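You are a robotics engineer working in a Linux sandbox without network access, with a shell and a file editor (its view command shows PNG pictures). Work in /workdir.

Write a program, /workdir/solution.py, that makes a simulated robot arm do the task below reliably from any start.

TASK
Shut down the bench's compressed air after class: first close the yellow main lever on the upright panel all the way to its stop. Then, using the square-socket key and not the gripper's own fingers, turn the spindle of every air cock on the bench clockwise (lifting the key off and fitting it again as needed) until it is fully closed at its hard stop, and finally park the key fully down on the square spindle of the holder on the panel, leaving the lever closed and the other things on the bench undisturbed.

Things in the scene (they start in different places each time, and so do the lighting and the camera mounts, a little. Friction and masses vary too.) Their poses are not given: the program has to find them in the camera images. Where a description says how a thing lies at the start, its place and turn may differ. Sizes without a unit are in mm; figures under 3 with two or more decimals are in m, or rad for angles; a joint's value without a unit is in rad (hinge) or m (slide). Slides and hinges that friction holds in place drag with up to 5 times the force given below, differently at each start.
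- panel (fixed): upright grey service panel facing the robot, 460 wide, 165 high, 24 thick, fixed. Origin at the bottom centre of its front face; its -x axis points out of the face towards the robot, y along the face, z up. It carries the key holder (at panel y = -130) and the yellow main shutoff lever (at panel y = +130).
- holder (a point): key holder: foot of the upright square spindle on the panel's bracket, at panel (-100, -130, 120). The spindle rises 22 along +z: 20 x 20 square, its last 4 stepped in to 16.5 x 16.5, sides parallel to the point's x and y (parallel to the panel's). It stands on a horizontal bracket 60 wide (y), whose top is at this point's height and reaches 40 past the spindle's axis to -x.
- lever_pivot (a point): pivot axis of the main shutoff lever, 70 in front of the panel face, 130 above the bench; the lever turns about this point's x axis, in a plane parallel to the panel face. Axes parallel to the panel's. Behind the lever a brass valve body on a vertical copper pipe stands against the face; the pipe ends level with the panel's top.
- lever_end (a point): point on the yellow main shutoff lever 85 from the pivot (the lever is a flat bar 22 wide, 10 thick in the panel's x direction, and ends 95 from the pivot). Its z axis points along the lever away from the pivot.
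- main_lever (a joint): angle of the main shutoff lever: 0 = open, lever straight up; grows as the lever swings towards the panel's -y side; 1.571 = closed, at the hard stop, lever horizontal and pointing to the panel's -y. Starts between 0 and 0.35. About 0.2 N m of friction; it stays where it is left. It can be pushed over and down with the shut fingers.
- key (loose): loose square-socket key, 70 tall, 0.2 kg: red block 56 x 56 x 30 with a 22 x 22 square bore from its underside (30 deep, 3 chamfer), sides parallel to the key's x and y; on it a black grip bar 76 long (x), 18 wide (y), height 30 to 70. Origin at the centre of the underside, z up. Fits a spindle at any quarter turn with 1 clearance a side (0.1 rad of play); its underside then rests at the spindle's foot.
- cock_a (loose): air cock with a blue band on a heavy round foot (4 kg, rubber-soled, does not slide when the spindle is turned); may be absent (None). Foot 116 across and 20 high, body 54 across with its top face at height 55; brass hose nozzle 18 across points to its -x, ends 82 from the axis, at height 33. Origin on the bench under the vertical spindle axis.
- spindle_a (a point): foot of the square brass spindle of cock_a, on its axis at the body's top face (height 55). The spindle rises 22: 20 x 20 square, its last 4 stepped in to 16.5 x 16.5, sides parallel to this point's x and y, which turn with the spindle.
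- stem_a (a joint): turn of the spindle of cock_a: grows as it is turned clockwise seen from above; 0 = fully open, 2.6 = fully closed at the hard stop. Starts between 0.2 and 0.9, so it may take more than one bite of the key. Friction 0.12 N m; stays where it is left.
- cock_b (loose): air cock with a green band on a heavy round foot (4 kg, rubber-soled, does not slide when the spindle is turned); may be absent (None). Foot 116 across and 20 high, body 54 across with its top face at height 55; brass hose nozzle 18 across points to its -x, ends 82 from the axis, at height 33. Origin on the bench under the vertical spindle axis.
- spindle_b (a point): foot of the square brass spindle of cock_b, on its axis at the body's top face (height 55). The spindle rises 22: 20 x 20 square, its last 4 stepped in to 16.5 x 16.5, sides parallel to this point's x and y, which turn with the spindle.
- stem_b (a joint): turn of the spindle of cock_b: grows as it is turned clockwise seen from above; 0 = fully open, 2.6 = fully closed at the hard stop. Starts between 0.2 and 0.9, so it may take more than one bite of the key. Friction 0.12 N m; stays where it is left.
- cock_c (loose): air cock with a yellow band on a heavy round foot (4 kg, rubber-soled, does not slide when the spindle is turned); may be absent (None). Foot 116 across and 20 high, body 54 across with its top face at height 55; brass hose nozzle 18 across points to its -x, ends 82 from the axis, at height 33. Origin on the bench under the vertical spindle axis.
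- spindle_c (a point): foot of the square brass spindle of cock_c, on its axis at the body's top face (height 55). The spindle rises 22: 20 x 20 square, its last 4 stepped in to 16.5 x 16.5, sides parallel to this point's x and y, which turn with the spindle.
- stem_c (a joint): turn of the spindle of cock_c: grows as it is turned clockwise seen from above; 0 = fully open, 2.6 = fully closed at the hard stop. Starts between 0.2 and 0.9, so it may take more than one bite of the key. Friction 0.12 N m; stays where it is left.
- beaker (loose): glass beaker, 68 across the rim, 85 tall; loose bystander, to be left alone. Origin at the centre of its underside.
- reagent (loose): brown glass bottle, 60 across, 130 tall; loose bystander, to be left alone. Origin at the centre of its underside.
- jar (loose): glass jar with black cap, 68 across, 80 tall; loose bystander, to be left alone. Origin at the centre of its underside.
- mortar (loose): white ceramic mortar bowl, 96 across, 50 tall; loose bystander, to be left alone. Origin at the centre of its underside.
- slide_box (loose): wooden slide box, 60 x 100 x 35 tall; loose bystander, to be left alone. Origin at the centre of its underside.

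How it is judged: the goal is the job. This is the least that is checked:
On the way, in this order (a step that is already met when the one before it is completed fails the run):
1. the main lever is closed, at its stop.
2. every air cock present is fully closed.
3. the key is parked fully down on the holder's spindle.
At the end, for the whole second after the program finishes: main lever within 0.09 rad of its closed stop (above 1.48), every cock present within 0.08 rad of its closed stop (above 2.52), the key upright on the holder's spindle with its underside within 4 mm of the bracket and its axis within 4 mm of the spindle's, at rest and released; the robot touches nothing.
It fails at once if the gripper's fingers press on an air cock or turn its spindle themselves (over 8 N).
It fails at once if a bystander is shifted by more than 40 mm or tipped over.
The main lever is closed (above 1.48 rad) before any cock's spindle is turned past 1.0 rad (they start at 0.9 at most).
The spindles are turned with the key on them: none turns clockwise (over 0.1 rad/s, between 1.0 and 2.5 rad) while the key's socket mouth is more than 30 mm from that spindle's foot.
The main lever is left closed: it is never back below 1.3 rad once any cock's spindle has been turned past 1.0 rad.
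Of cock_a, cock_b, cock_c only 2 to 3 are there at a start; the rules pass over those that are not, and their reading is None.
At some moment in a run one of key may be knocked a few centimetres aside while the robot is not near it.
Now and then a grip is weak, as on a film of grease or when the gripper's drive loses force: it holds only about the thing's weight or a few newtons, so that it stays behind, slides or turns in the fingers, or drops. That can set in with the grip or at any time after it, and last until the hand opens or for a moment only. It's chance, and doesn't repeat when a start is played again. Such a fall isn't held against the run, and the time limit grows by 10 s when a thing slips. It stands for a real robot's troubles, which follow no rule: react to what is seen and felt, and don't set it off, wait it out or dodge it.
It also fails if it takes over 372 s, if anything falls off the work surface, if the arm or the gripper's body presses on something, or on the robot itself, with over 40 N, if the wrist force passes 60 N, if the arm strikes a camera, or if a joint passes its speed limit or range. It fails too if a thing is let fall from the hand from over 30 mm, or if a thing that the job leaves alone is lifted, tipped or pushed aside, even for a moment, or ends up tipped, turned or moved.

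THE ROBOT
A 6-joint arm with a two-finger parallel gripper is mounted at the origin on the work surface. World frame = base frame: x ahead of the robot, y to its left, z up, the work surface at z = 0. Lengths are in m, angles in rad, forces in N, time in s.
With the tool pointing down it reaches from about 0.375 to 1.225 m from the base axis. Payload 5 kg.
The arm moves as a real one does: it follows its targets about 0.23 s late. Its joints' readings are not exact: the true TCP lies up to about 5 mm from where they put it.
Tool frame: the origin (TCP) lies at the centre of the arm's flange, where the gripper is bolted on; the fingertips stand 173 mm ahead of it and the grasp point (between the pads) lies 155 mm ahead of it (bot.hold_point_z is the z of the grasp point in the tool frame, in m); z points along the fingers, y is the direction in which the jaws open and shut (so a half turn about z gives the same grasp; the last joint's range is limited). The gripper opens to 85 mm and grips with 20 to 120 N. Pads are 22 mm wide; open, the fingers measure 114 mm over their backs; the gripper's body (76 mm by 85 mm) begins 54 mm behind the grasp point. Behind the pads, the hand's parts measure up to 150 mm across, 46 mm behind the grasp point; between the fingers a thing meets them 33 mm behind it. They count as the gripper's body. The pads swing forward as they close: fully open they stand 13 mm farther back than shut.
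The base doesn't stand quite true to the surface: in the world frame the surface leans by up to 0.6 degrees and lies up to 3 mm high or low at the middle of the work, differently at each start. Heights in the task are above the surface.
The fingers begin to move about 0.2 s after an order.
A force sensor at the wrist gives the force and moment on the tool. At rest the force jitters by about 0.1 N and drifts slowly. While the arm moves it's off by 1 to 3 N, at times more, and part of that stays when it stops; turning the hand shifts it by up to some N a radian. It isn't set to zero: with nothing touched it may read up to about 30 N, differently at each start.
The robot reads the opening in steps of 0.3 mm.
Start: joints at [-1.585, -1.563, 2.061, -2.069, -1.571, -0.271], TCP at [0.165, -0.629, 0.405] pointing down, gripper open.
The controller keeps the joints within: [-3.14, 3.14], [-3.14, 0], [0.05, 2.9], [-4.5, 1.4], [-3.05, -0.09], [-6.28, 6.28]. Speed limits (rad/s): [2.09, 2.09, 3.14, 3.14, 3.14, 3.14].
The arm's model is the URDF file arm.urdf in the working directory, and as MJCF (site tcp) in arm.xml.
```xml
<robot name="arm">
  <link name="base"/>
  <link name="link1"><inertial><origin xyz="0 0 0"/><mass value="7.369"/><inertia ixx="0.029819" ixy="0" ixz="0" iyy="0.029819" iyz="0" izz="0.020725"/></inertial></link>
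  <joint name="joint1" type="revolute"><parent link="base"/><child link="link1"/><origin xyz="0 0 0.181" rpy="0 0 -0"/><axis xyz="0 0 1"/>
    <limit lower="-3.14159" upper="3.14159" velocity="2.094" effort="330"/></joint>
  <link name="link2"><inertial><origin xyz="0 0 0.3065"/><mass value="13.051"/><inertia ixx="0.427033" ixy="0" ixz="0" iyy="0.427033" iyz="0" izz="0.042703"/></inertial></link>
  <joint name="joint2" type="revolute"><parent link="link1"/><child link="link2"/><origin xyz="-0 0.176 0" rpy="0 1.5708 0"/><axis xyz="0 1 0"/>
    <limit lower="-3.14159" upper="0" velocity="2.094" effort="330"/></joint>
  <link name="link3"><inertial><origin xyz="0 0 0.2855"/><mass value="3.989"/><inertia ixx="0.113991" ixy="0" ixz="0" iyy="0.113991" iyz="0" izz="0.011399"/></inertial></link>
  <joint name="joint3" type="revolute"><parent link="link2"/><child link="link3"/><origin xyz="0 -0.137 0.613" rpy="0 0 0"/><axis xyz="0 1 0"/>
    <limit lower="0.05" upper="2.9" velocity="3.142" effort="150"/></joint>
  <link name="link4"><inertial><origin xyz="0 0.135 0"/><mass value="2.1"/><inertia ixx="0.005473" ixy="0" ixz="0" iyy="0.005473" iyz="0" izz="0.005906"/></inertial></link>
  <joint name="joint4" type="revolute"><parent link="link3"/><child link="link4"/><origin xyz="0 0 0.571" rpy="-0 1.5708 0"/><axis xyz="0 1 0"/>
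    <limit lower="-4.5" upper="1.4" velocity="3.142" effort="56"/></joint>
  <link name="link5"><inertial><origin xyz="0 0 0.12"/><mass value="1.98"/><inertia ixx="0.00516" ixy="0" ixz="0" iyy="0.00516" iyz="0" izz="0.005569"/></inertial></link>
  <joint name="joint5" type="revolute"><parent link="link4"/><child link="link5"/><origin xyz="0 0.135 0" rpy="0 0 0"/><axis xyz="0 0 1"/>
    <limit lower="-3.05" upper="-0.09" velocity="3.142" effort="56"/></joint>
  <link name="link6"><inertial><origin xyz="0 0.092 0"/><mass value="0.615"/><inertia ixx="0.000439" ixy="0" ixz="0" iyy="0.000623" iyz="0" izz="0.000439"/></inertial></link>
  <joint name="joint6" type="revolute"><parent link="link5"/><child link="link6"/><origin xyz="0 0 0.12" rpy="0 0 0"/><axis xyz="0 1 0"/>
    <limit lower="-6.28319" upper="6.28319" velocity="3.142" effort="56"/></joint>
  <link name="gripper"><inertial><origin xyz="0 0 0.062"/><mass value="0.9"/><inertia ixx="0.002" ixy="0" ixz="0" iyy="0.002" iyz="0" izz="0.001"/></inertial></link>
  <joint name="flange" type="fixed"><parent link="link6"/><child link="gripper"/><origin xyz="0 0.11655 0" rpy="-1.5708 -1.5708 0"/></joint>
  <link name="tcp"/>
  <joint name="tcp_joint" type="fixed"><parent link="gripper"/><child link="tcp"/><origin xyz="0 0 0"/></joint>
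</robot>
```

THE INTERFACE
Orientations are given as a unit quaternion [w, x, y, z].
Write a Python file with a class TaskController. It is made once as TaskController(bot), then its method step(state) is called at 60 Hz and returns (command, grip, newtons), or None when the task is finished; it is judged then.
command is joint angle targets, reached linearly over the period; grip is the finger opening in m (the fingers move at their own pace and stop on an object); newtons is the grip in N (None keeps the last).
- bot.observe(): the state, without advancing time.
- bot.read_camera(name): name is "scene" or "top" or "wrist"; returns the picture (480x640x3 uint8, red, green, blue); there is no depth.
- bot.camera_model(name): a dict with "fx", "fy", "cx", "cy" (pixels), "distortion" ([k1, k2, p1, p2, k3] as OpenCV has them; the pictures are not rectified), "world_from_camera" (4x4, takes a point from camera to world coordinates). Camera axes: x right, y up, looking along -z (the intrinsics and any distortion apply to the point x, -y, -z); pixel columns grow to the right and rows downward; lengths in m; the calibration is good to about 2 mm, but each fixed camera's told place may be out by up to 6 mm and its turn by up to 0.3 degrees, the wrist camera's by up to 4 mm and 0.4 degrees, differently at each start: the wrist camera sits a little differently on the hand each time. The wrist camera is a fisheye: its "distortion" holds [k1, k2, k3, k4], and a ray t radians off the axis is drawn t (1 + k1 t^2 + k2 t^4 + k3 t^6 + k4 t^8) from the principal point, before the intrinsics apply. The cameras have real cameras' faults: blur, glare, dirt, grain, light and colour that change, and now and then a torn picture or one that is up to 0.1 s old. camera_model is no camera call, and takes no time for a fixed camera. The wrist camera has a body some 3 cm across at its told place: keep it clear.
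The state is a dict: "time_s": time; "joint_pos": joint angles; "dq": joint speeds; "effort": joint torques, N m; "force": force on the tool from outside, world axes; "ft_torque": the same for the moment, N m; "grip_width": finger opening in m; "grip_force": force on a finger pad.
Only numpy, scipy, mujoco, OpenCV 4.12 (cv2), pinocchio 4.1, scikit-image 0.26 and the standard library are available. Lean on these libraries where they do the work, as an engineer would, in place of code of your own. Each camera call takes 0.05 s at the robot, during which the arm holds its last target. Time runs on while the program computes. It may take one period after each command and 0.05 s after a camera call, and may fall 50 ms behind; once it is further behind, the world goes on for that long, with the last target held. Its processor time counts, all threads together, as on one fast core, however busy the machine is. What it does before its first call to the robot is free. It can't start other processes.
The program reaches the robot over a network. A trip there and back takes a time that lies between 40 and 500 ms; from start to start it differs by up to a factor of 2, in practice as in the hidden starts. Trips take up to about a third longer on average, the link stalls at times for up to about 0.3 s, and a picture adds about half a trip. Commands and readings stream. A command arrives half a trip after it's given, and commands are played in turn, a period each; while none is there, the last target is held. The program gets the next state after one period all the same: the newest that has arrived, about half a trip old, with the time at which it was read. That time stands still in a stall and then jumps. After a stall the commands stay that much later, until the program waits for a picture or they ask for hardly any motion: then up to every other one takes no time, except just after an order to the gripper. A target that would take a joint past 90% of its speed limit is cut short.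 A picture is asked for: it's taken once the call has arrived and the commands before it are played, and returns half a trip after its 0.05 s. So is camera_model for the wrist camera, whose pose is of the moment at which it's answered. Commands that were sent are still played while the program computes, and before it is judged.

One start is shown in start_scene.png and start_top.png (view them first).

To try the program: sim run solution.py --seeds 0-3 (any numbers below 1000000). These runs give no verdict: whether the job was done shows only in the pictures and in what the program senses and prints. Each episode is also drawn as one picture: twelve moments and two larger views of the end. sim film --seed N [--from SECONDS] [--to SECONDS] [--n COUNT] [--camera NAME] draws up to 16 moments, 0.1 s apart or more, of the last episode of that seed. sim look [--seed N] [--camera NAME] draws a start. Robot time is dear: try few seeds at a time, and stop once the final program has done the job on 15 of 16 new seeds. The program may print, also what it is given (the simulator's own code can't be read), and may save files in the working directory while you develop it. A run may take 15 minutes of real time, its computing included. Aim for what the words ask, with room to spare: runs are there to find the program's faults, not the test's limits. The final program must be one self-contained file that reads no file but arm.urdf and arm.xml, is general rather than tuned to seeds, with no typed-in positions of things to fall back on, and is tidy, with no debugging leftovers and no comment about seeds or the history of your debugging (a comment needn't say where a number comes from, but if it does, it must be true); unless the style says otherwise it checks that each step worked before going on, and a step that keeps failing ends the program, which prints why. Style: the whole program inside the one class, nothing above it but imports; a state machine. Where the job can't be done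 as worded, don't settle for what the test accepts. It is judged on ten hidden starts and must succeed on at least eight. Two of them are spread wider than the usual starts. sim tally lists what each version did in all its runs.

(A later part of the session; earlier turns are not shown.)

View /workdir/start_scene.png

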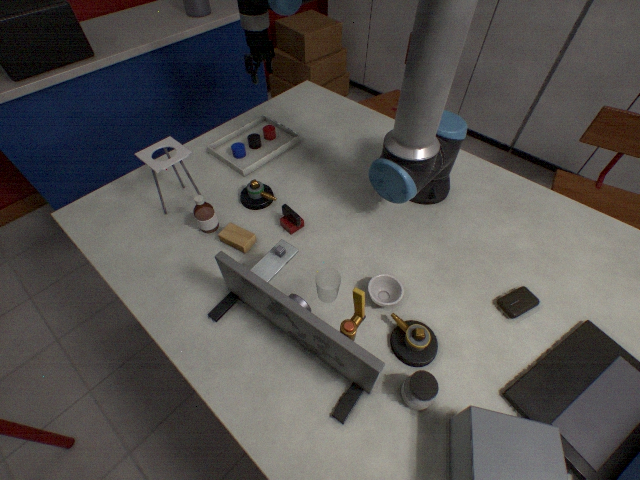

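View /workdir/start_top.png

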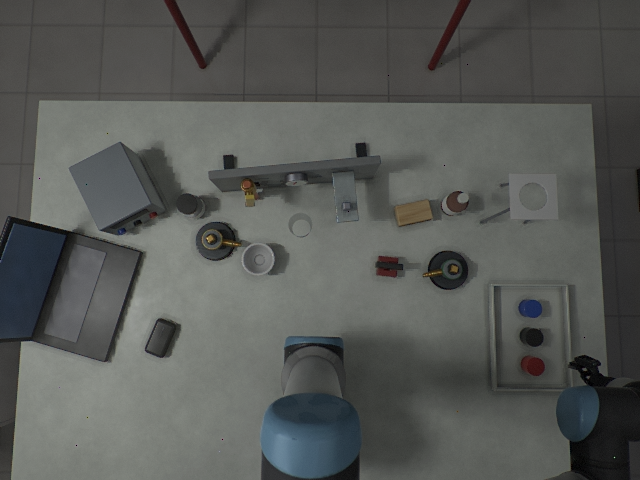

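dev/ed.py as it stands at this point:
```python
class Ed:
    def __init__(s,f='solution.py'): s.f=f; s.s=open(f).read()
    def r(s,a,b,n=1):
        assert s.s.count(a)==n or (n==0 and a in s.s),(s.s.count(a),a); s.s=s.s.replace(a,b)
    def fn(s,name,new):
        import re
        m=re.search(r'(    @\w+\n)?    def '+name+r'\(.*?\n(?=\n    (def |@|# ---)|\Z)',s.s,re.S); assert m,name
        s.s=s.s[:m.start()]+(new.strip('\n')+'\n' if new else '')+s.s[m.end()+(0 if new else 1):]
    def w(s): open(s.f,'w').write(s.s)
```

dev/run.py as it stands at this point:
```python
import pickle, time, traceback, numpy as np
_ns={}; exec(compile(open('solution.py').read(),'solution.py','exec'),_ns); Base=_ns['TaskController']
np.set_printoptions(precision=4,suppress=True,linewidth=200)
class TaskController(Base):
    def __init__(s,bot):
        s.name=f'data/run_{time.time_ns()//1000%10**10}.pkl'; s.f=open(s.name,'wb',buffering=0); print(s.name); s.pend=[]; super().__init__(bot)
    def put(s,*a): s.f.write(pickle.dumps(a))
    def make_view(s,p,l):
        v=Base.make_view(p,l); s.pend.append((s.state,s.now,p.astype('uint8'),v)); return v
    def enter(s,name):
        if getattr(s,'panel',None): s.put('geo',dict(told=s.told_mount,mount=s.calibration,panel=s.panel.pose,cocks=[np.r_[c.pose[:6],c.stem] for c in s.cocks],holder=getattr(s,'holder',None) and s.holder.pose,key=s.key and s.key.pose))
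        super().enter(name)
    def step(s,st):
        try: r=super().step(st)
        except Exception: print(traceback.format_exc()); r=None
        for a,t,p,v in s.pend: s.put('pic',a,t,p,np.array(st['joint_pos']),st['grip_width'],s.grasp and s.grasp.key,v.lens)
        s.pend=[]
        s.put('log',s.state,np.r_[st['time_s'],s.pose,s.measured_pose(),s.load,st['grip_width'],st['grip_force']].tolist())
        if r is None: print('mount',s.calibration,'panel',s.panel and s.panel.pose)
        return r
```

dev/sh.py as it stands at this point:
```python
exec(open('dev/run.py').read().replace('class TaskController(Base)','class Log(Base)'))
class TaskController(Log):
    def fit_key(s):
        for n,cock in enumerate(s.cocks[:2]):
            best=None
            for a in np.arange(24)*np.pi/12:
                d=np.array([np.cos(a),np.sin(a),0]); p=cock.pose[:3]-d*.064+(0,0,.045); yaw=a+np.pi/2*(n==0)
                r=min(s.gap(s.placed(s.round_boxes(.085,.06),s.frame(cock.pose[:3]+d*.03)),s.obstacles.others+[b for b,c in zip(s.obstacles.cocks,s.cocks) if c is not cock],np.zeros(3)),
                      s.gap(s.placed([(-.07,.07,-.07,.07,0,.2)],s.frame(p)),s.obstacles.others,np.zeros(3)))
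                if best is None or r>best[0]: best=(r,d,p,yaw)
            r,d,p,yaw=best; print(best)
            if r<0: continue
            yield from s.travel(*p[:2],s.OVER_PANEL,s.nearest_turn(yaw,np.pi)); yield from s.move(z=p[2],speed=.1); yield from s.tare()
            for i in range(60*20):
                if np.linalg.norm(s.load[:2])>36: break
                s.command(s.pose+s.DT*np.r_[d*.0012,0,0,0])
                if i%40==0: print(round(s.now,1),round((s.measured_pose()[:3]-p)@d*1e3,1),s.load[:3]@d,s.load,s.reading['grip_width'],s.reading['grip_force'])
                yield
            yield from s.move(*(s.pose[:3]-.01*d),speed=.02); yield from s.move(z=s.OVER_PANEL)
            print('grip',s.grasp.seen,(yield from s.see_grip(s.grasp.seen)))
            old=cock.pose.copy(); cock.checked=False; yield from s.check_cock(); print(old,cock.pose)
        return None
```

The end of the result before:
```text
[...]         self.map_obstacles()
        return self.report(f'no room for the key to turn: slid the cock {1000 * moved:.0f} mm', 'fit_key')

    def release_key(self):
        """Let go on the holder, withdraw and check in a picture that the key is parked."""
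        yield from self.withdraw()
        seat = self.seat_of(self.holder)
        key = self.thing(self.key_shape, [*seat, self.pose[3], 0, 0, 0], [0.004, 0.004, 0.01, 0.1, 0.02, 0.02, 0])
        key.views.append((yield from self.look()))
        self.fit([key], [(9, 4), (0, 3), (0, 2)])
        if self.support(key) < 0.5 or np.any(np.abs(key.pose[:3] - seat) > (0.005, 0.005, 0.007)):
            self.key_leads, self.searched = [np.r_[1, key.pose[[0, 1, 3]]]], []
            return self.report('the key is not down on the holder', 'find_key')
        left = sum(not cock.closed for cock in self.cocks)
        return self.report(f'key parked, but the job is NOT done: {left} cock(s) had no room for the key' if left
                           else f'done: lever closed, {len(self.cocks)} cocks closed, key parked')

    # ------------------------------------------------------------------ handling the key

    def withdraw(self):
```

```bash
cd /workdir && cat > dev/e30.py <<'E'
from ed import Ed
e=Ed()
e.r("                return not to_seat\n","                return not to_seat or self.grasp.weak       # weak fingers slide down a seated key unfelt\n")
e.w()
E
python dev/e30.py; sim run solution.py --seeds 2000-2003 2>&1 | cut -c1-200; sim tally | tail -2
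```

```text
seed 2000: ran (157.65 s, 5.97 s of it while the program computed)
  peaks (forces smoothed over 0.04 s; joint_speed as a share of its limit): {'wrist_N': 18.68, 'joint_speed': 0.59}
  printed:
    [ 14.5 s] measure_panel: lever at 0.13 rad
    [ 33.7 s] close_lever: stop felt at 1.59 rad, lever seen at 1.54 rad
    [ 59.8 s] measure_cocks: stems at 0.41, 0.52 rad
    [101.2 s] turn_key: turned to 2.64 rad, stop felt
    [105.6 s] check_cock: stem seen at 2.58 rad, closed
    [130.6 s] turn_key: turned to 2.68 rad, stop felt
    [134.9 s] check_cock: stem seen at 2.60 rad, closed
    [156.2 s] release_key: done: lever closed, 2 cocks closed, key parked
seed 2001: ran (252.89 s, 11.31 s of it while the program computed)
  peaks (forces smoothed over 0.04 s; joint_speed as a share of its limit): {'wrist_N': 24.45, 'joint_speed': 0.63}
  printed:
    [ 15.2 s] measure_panel: no panel here
    [ 28.5 s] measure_panel: lever at 0.00 rad
    [ 48.9 s] close_lever: stop felt at 1.59 rad, lever seen at 1.53 rad
    [ 81.3 s] measure_cocks: stems at 0.80, 0.60, 0.39 rad
    [105.6 s] lift_key: awkward grasp: standing the key on a free spot first
    [168.7 s] turn_key: turned to 2.67 rad, stop felt
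    [173.3 s] check_cock: stem seen at 2.57 rad, closed
    [196.3 s] turn_key: turned to 2.66 rad, stop felt
    [200.8 s] check_cock: stem seen at 2.59 rad, closed
    [226.6 s] turn_key: turned to 2.68 rad, stop felt
    [231.2 s] check_cock: stem seen at 2.60 rad, closed
    [251.4 s] release_key: done: lever closed, 3 cocks closed, key parked
seed 2002: ran (194.17 s, 7.08 s of it while the program computed)
  peaks (forces smoothed over 0.04 s; joint_speed as a share of its limit): {'wrist_N': 20.43, 'joint_speed': 0.58}
  printed:
    [ 15.0 s] measure_panel: lever at 0.23 rad
    [ 32.1 s] close_lever: stop felt at 1.56 rad, lever seen at 1.56 rad
    [ 58.5 s] measure_cocks: stems at 0.36, 0.29 rad
    [ 82.6 s] lift_key: awkward grasp: standing the key on a free spot first
    [135.8 s] turn_key: turned to 2.65 rad, stop felt
    [140.2 s] check_cock: stem seen at 2.60 rad, closed
    [165.4 s] turn_key: turned to 2.64 rad, stop felt
    [170.0 s] check_cock: stem seen at 2.61 rad, closed
    [192.7 s] release_key: done: lever closed, 2 cocks closed, key parked
seed 2003: ran (159.34 s, 6.38 s of it while the program computed)
  peaks (forces smoothed over 0.04 s; joint_speed as a share of its limit): {'wrist_N': 27.71, 'joint_speed': 0.58}
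  printed:
    [ 15.1 s] measure_panel: lever at 0.11 rad
    [ 34.3 s] close_lever: stop felt at 1.59 rad, lever seen at 1.52 rad
    [ 58.2 s] measure_cocks: stems at 0.80, 0.27 rad
    [102.0 s] turn_key: turned to 2.67 rad, stop felt
    [106.5 s] check_cock: stem seen at 2.61 rad, closed
    [131.2 s] turn_key: turned to 2.68 rad, stop felt
    [135.8 s] check_cock: stem seen at 2.59 rad, closed
    [157.9 s] release_key: done: lever closed, 2 cocks closed, key parked
seed 2000 drawn, picture: /workdir/pics/film_47_2000.png
seed 2001 drawn, picture: /workdir/pics/film_47_2001.png
seed 2002 drawn, picture: /workdir/pics/film_47_2002.png
seed 2003 drawn, picture: /workdir/pics/film_47_2003.png
4 run
version 10, dev/run.py: 8 runs, on seeds 113,126,134,145,149,182; peak wrist force 50 N, highest fall 0 mm, largest shift of a thing to be left alone 0 mm
version 11, solution.py as it stands: 4 runs, on seeds 2000-2003; peak wrist force 28 N, highest fall 0 mm, largest shift of a thing to be left alone 0 mm
```

```bash
cd /workdir && cat > dev/ends.py <<'E'
import sys,glob,cv2,numpy as np,os
ims=[]
for s in sys.argv[1:]:
    f=max(glob.glob(f'pics/film_*_{s}.png'),key=os.path.getmtime); im=cv2.imread(f)
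    r=np.hstack([cv2.resize(im[:225,:300],(600,450)),im[675:1125]]); cv2.putText(r,s,(5,440),0,1,(0,255,255),2); ims.append(r)
cv2.imwrite('m1.png',np.vstack(ims))
E
python dev/ends.py 2000 2001 2002 2003
```

View /workdir/m1.png

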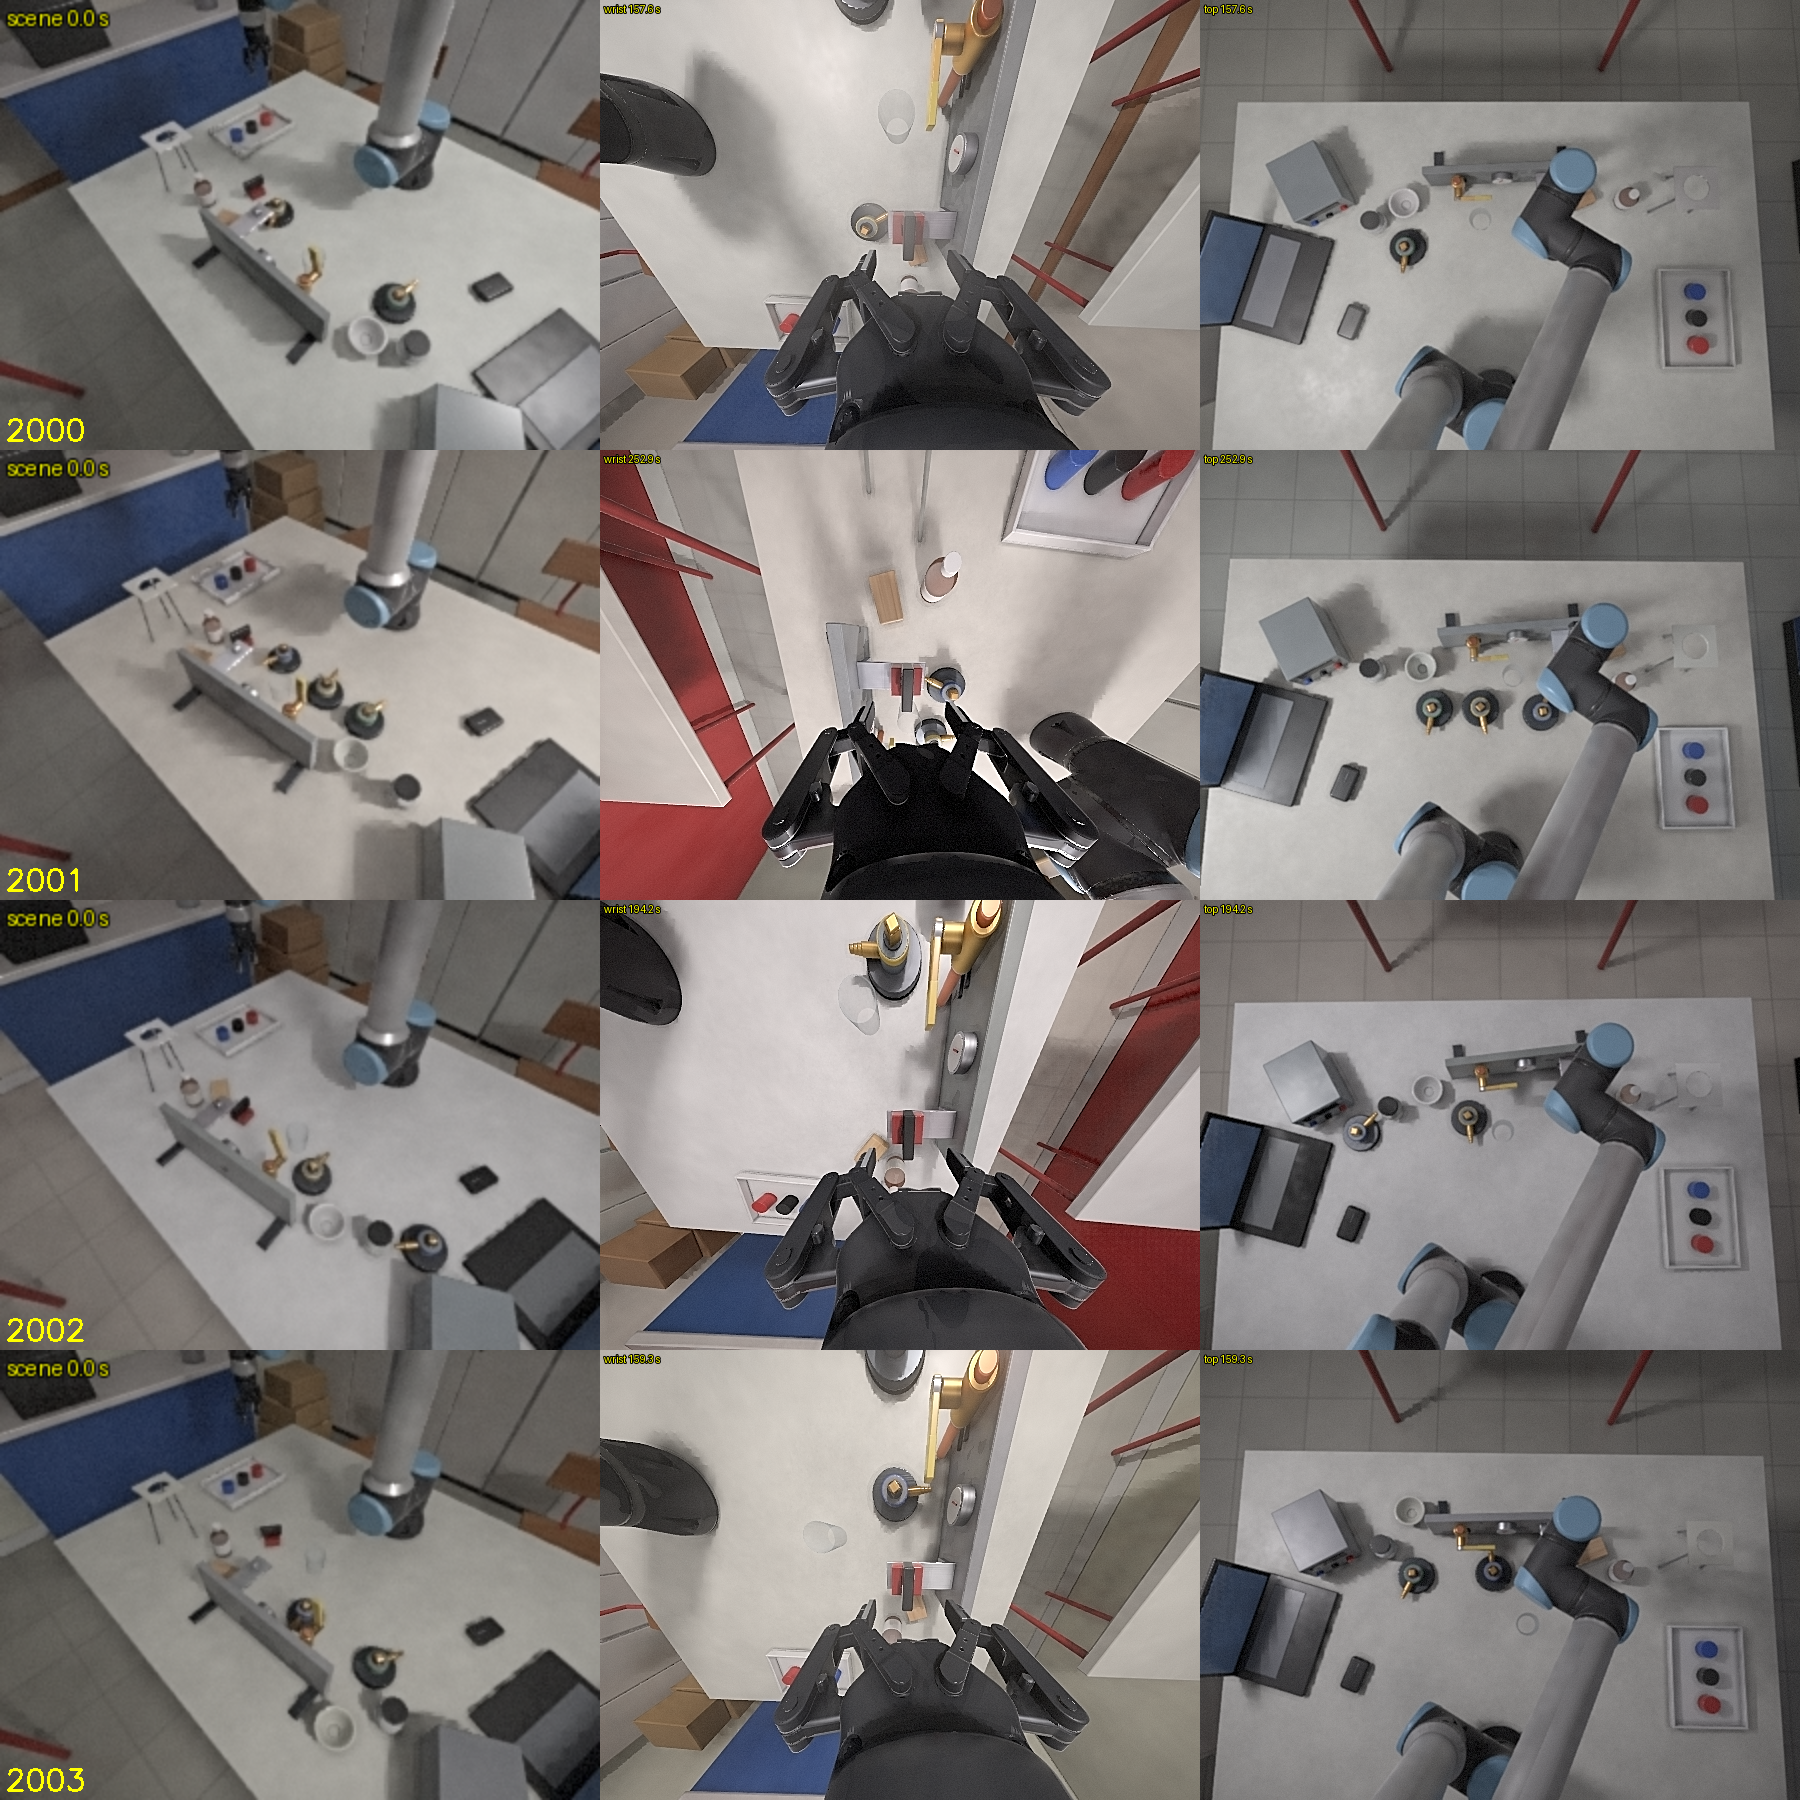

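```bash
cd /workdir && sim run solution.py --seeds 2004-2007 2>&1 | cut -c1-200; sim tally | tail -1; sim look --seed 2001 --camera top; python dev/ends.py 2004 2005 2006 2007
```

View /workdir/m1.png

```text
seed 2004: ran (170.64 s, 8.61 s of it while the program computed)
  peaks (forces smoothed over 0.04 s; joint_speed as a share of its limit): {'wrist_N': 27.26, 'joint_speed': 0.71}
  printed:
    [ 15.1 s] measure_panel: no panel here
    [ 25.1 s] measure_panel: lever at 0.08 rad
    [ 42.3 s] close_lever: stop felt at 1.54 rad, lever seen at 1.55 rad
    [ 66.5 s] measure_cocks: stems at 0.51, 0.50 rad
    [113.9 s] turn_key: turned to 2.69 rad, stop felt
    [118.8 s] check_cock: stem seen at 2.61 rad, closed
    [143.3 s] turn_key: turned to 2.67 rad, stop felt
    [147.9 s] check_cock: stem seen at 2.62 rad, closed
    [169.2 s] release_key: done: lever closed, 2 cocks closed, key parked
seed 2005: ran (198.42 s, 9.24 s of it while the program computed)
  peaks (forces smoothed over 0.04 s; joint_speed as a share of its limit): {'wrist_N': 23.1, 'joint_speed': 0.58}
  printed:
    [ 14.3 s] measure_panel: lever at 0.20 rad
    [ 33.2 s] close_lever: stop felt at 1.57 rad, lever seen at 1.56 rad
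    [ 66.6 s] measure_cocks: stems at 0.69, 0.70, 0.33 rad
    [111.3 s] turn_key: turned to 2.68 rad, stop felt
    [115.7 s] check_cock: stem seen at 2.62 rad, closed
    [139.3 s] turn_key: turned to 2.67 rad, stop felt
    [143.8 s] check_cock: stem seen at 2.58 rad, closed
    [169.2 s] turn_key: turned to 2.69 rad, stop felt
    [173.7 s] check_cock: stem seen at 2.60 rad, closed
    [196.9 s] release_key: done: lever closed, 3 cocks closed, key parked
seed 2006: ran (264.81 s, 11.38 s of it while the program computed)
  peaks (forces smoothed over 0.04 s; joint_speed as a share of its limit): {'wrist_N': 31.62, 'joint_speed': 0.63}
  printed:
    [ 15.9 s] measure_panel: lever at 0.20 rad
    [ 35.8 s] close_lever: stop felt at 1.60 rad, lever seen at 1.55 rad
    [ 70.6 s] measure_cocks: stems at 0.87, 0.66, 0.45 rad
    [ 90.3 s] lift_key: weak grip: taking the key afresh
    [136.8 s] turn_key: the key gives in the fingers
    [161.8 s] check_cock: stem seen at 2.62 rad
    [180.5 s] turn_key: turned to 2.70 rad, stop felt
    [185.0 s] check_cock: stem seen at 2.63 rad, closed
    [208.8 s] turn_key: turned to 2.68 rad, stop felt
    [213.6 s] check_cock: stem seen at 2.59 rad, closed
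    [236.6 s] turn_key: turned to 2.65 rad, stop felt
    [241.1 s] check_cock: stem seen at 2.59 rad, closed
    [263.3 s] release_key: done: lever closed, 3 cocks closed, key parked
seed 2007: ran (155.72 s, 6.59 s of it while the program computed)
  peaks (forces smoothed over 0.04 s; joint_speed as a share of its limit): {'wrist_N': 17.83, 'joint_speed': 0.59}
  printed:
    [ 14.5 s] measure_panel: lever at 0.09 rad
    [ 32.2 s] close_lever: stop felt at 1.55 rad, lever seen at 1.55 rad
    [ 56.1 s] measure_cocks: stems at 0.38, 0.42 rad
    [ 98.8 s] turn_key: turned to 2.66 rad, stop felt
    [103.2 s] check_cock: stem seen at 2.61 rad, closed
    [127.4 s] turn_key: turned to 2.65 rad, stop felt
    [131.5 s] check_cock: stem seen at 2.60 rad, closed
    [154.3 s] release_key: done: lever closed, 2 cocks closed, key parked
seed 2004 drawn, picture: /workdir/pics/film_51_2004.png
seed 2005 drawn, picture: /workdir/pics/film_51_2005.png
seed 2006 drawn, picture: /workdir/pics/film_51_2006.png
seed 2007 drawn, picture: /workdir/pics/film_51_2007.png
4 run
version 11, solution.py as it stands: 8 runs, on seeds 2000-2007; peak wrist force 32 N, highest fall 1 mm, largest shift of a thing to be left alone 0 mm
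picture: /workdir/pics/look_115.png
```

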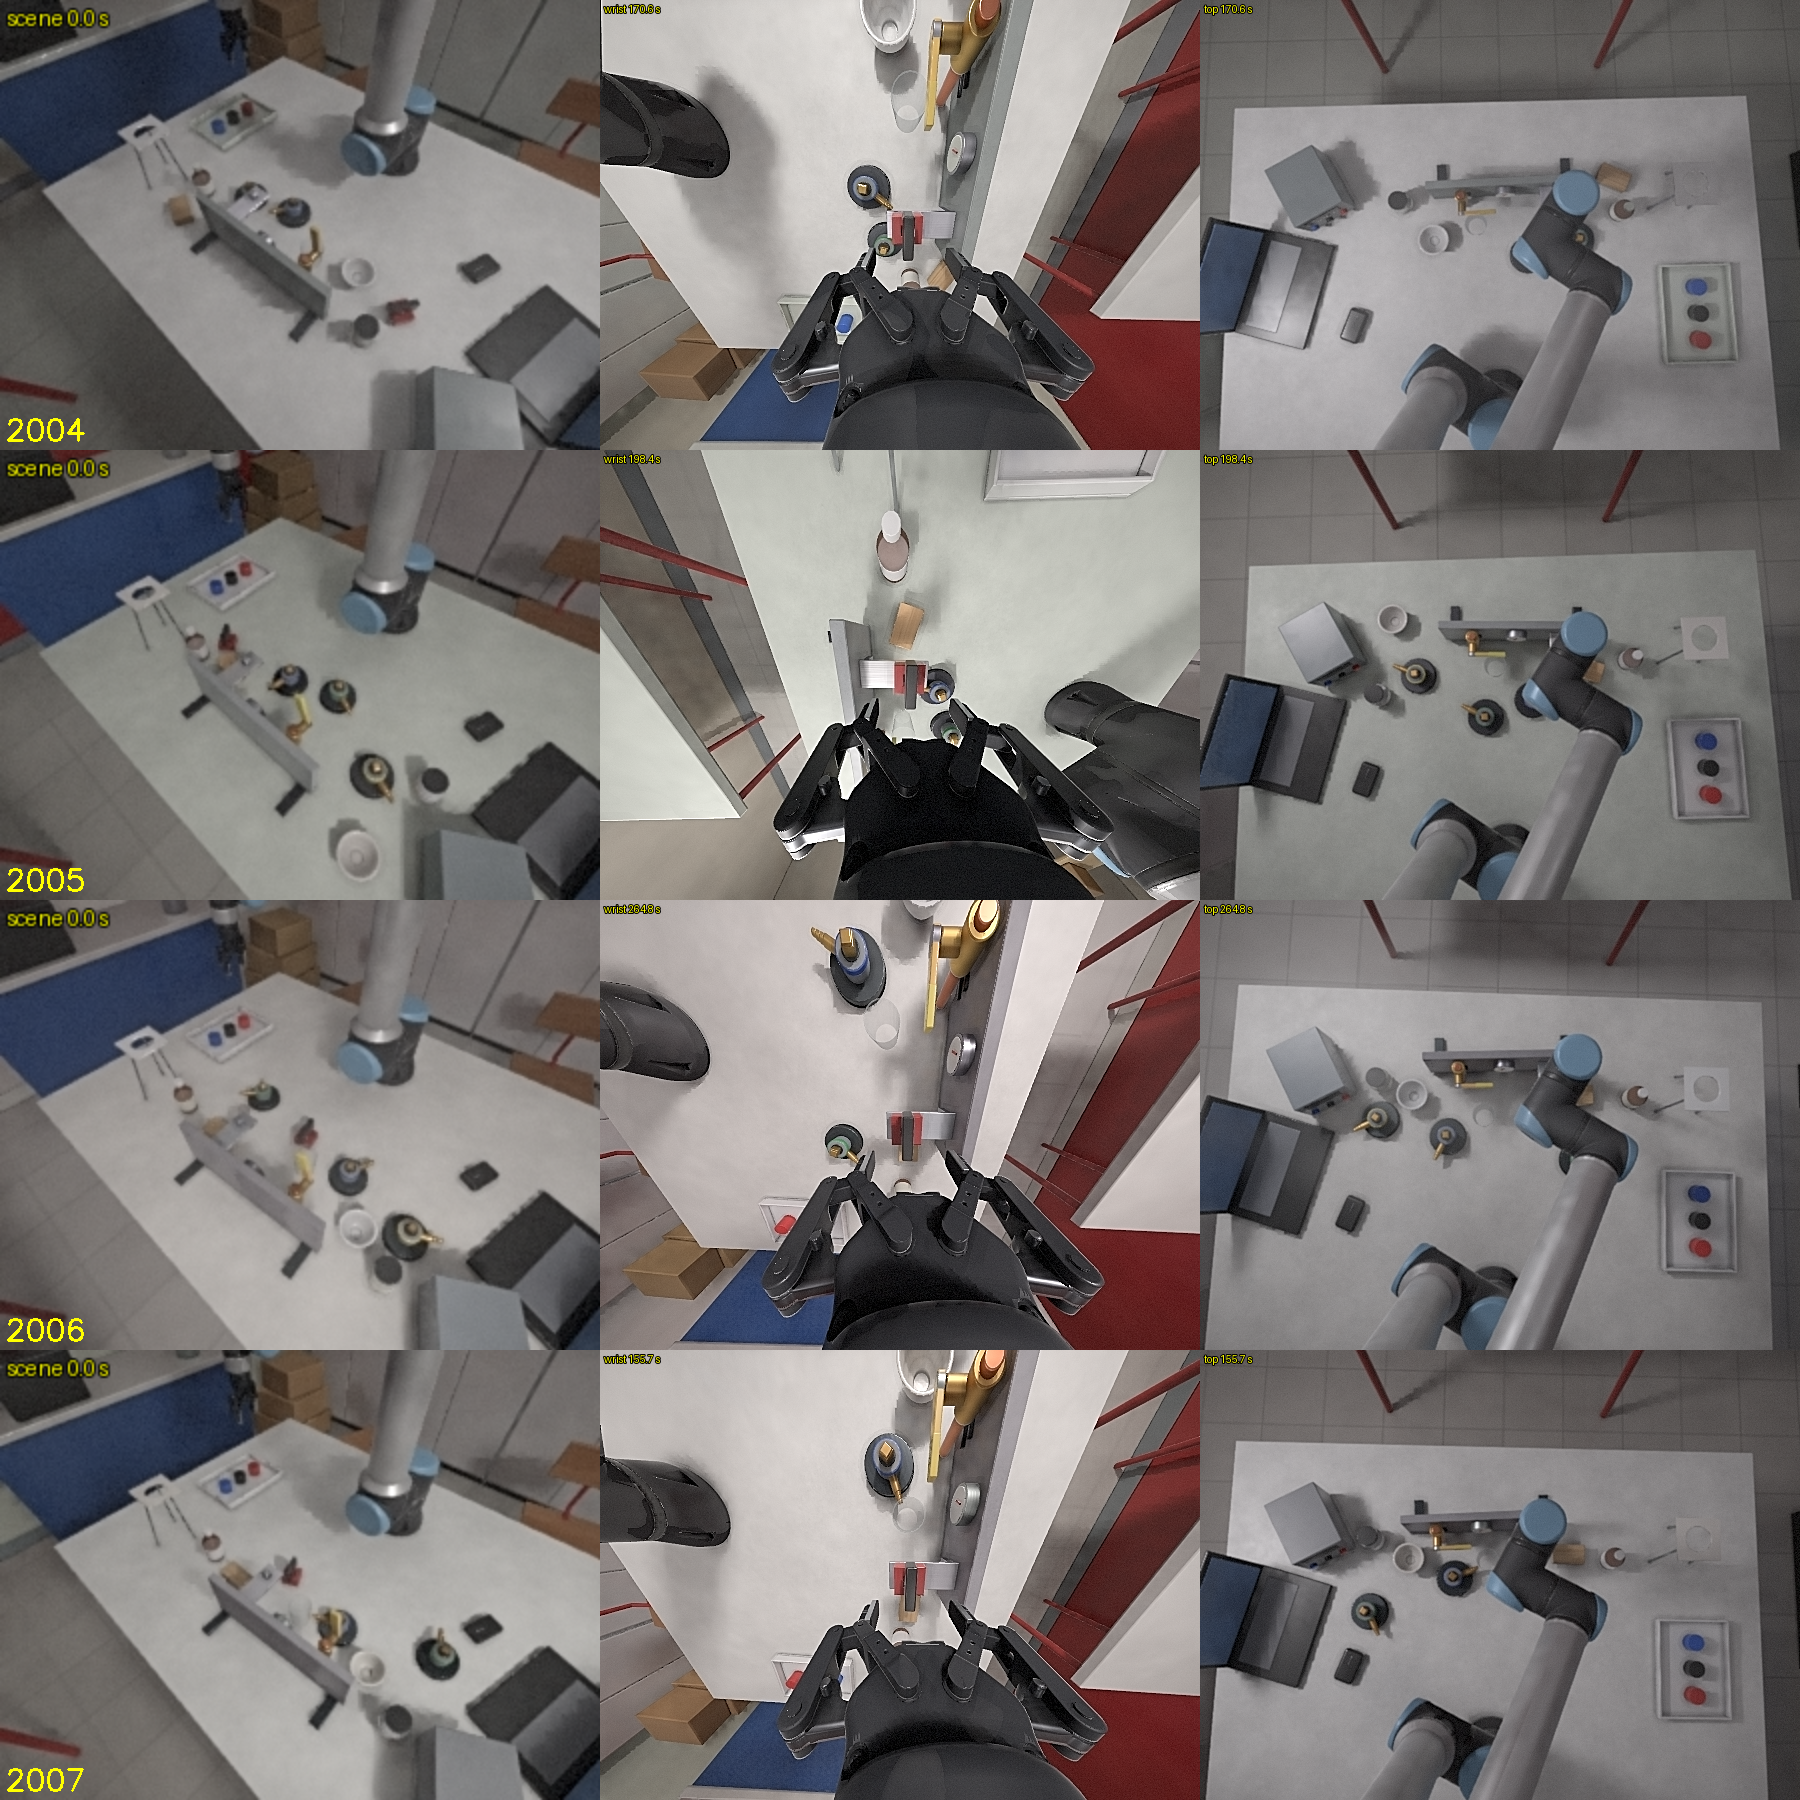

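```bash
cd /workdir && cat > dev/pn.py <<'E'
exec(open('dev/run.py').read().replace('class TaskController(Base)','class Log(Base)'))
class TaskController(Log):
    def measure_panel(s):
        print('leads',np.array(s.panel_leads)); return (yield from super().measure_panel())
    def support(s,t,p=None):
        r=super().support(t,p); print('support',r,t.pose); return r
    def close_lever(s):
        yield
E
sim run dev/pn.py --seeds 2001,2004 2>&1 | cut -c1-200
```

```text
seed 2001: ran (30.93 s, 3.69 s of it while the program computed)
  peaks (forces smoothed over 0.04 s; joint_speed as a share of its limit): {'wrist_N': 0.6, 'joint_speed': 0.63}
  printed:
    data/run_2439738039.pkl
    leads [[ 1.5482  0.587  -0.063  -0.51  ]
     [ 1.5288  0.68   -0.069   0.09  ]
     [ 1.3355  0.485  -0.096   0.03  ]
     [ 1.2361  0.527  -0.072   0.36  ]]
    support 0.2712871287128713 [ 0.6163 -0.0659 -0.0163 -0.4782  0.0006  0.0007 -0.    ]
    [ 15.2 s] measure_panel: no panel here
    leads [[ 1.5288  0.68   -0.069   0.09  ]
     [ 1.3355  0.485  -0.096   0.03  ]
     [ 1.2361  0.527  -0.072   0.36  ]]
    support 0.8868292682926829 [ 0.6787 -0.0708 -0.0005  0.0848  0.0002 -0.0014  0.    ]
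    [ 28.2 s] measure_panel: lever at 0.00 rad
    mount [ 0.0009  0.0029  0.0023  0.0013 -0.0055  0.0159  0.001  -0.0004  0.0056 -0.0009] panel [ 0.6789 -0.0708 -0.0002  0.0848  0.0004 -0.0038  0.0034]
seed 2004: ran (26.86 s, 2.54 s of it while the program computed)
  peaks (forces smoothed over 0.04 s; joint_speed as a share of its limit): {'wrist_N': 0.6, 'joint_speed': 0.62}
  printed:
    data/run_2439508804.pkl
    leads [[ 1.6603  0.572  -0.033  -0.51  ]
     [ 1.6411  0.617  -0.036   0.03  ]
     [ 1.4658  0.659  -0.03    0.09  ]
     [ 1.1169  0.461  -0.366  -0.33  ]]
    support 0.2289156626506024 [ 0.5679 -0.0192  0.0074 -0.4913 -0.0013 -0.0002 -0.    ]
    [ 14.9 s] measure_panel: no panel here
    leads [[ 1.6411  0.617  -0.036   0.03  ]
     [ 1.4658  0.659  -0.03    0.09  ]
     [ 1.1169  0.461  -0.366  -0.33  ]]
    support 0.8634453781512605 [ 0.6419 -0.0328 -0.0004  0.0282  0.0074 -0.0027  0.    ]
    [ 24.5 s] measure_panel: lever at 0.08 rad
    mount [-0.0001  0.001   0.0012 -0.0027 -0.0053  0.0093  0.0013 -0.0004  0.0033 -0.0013] panel [ 0.6418 -0.0327 -0.0003  0.0284  0.0075 -0.0032  0.0784]
seed 2001 drawn, picture: /workdir/pics/film_53_2001.png
seed 2004 drawn, picture: /workdir/pics/film_53_2004.png
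2 run
```

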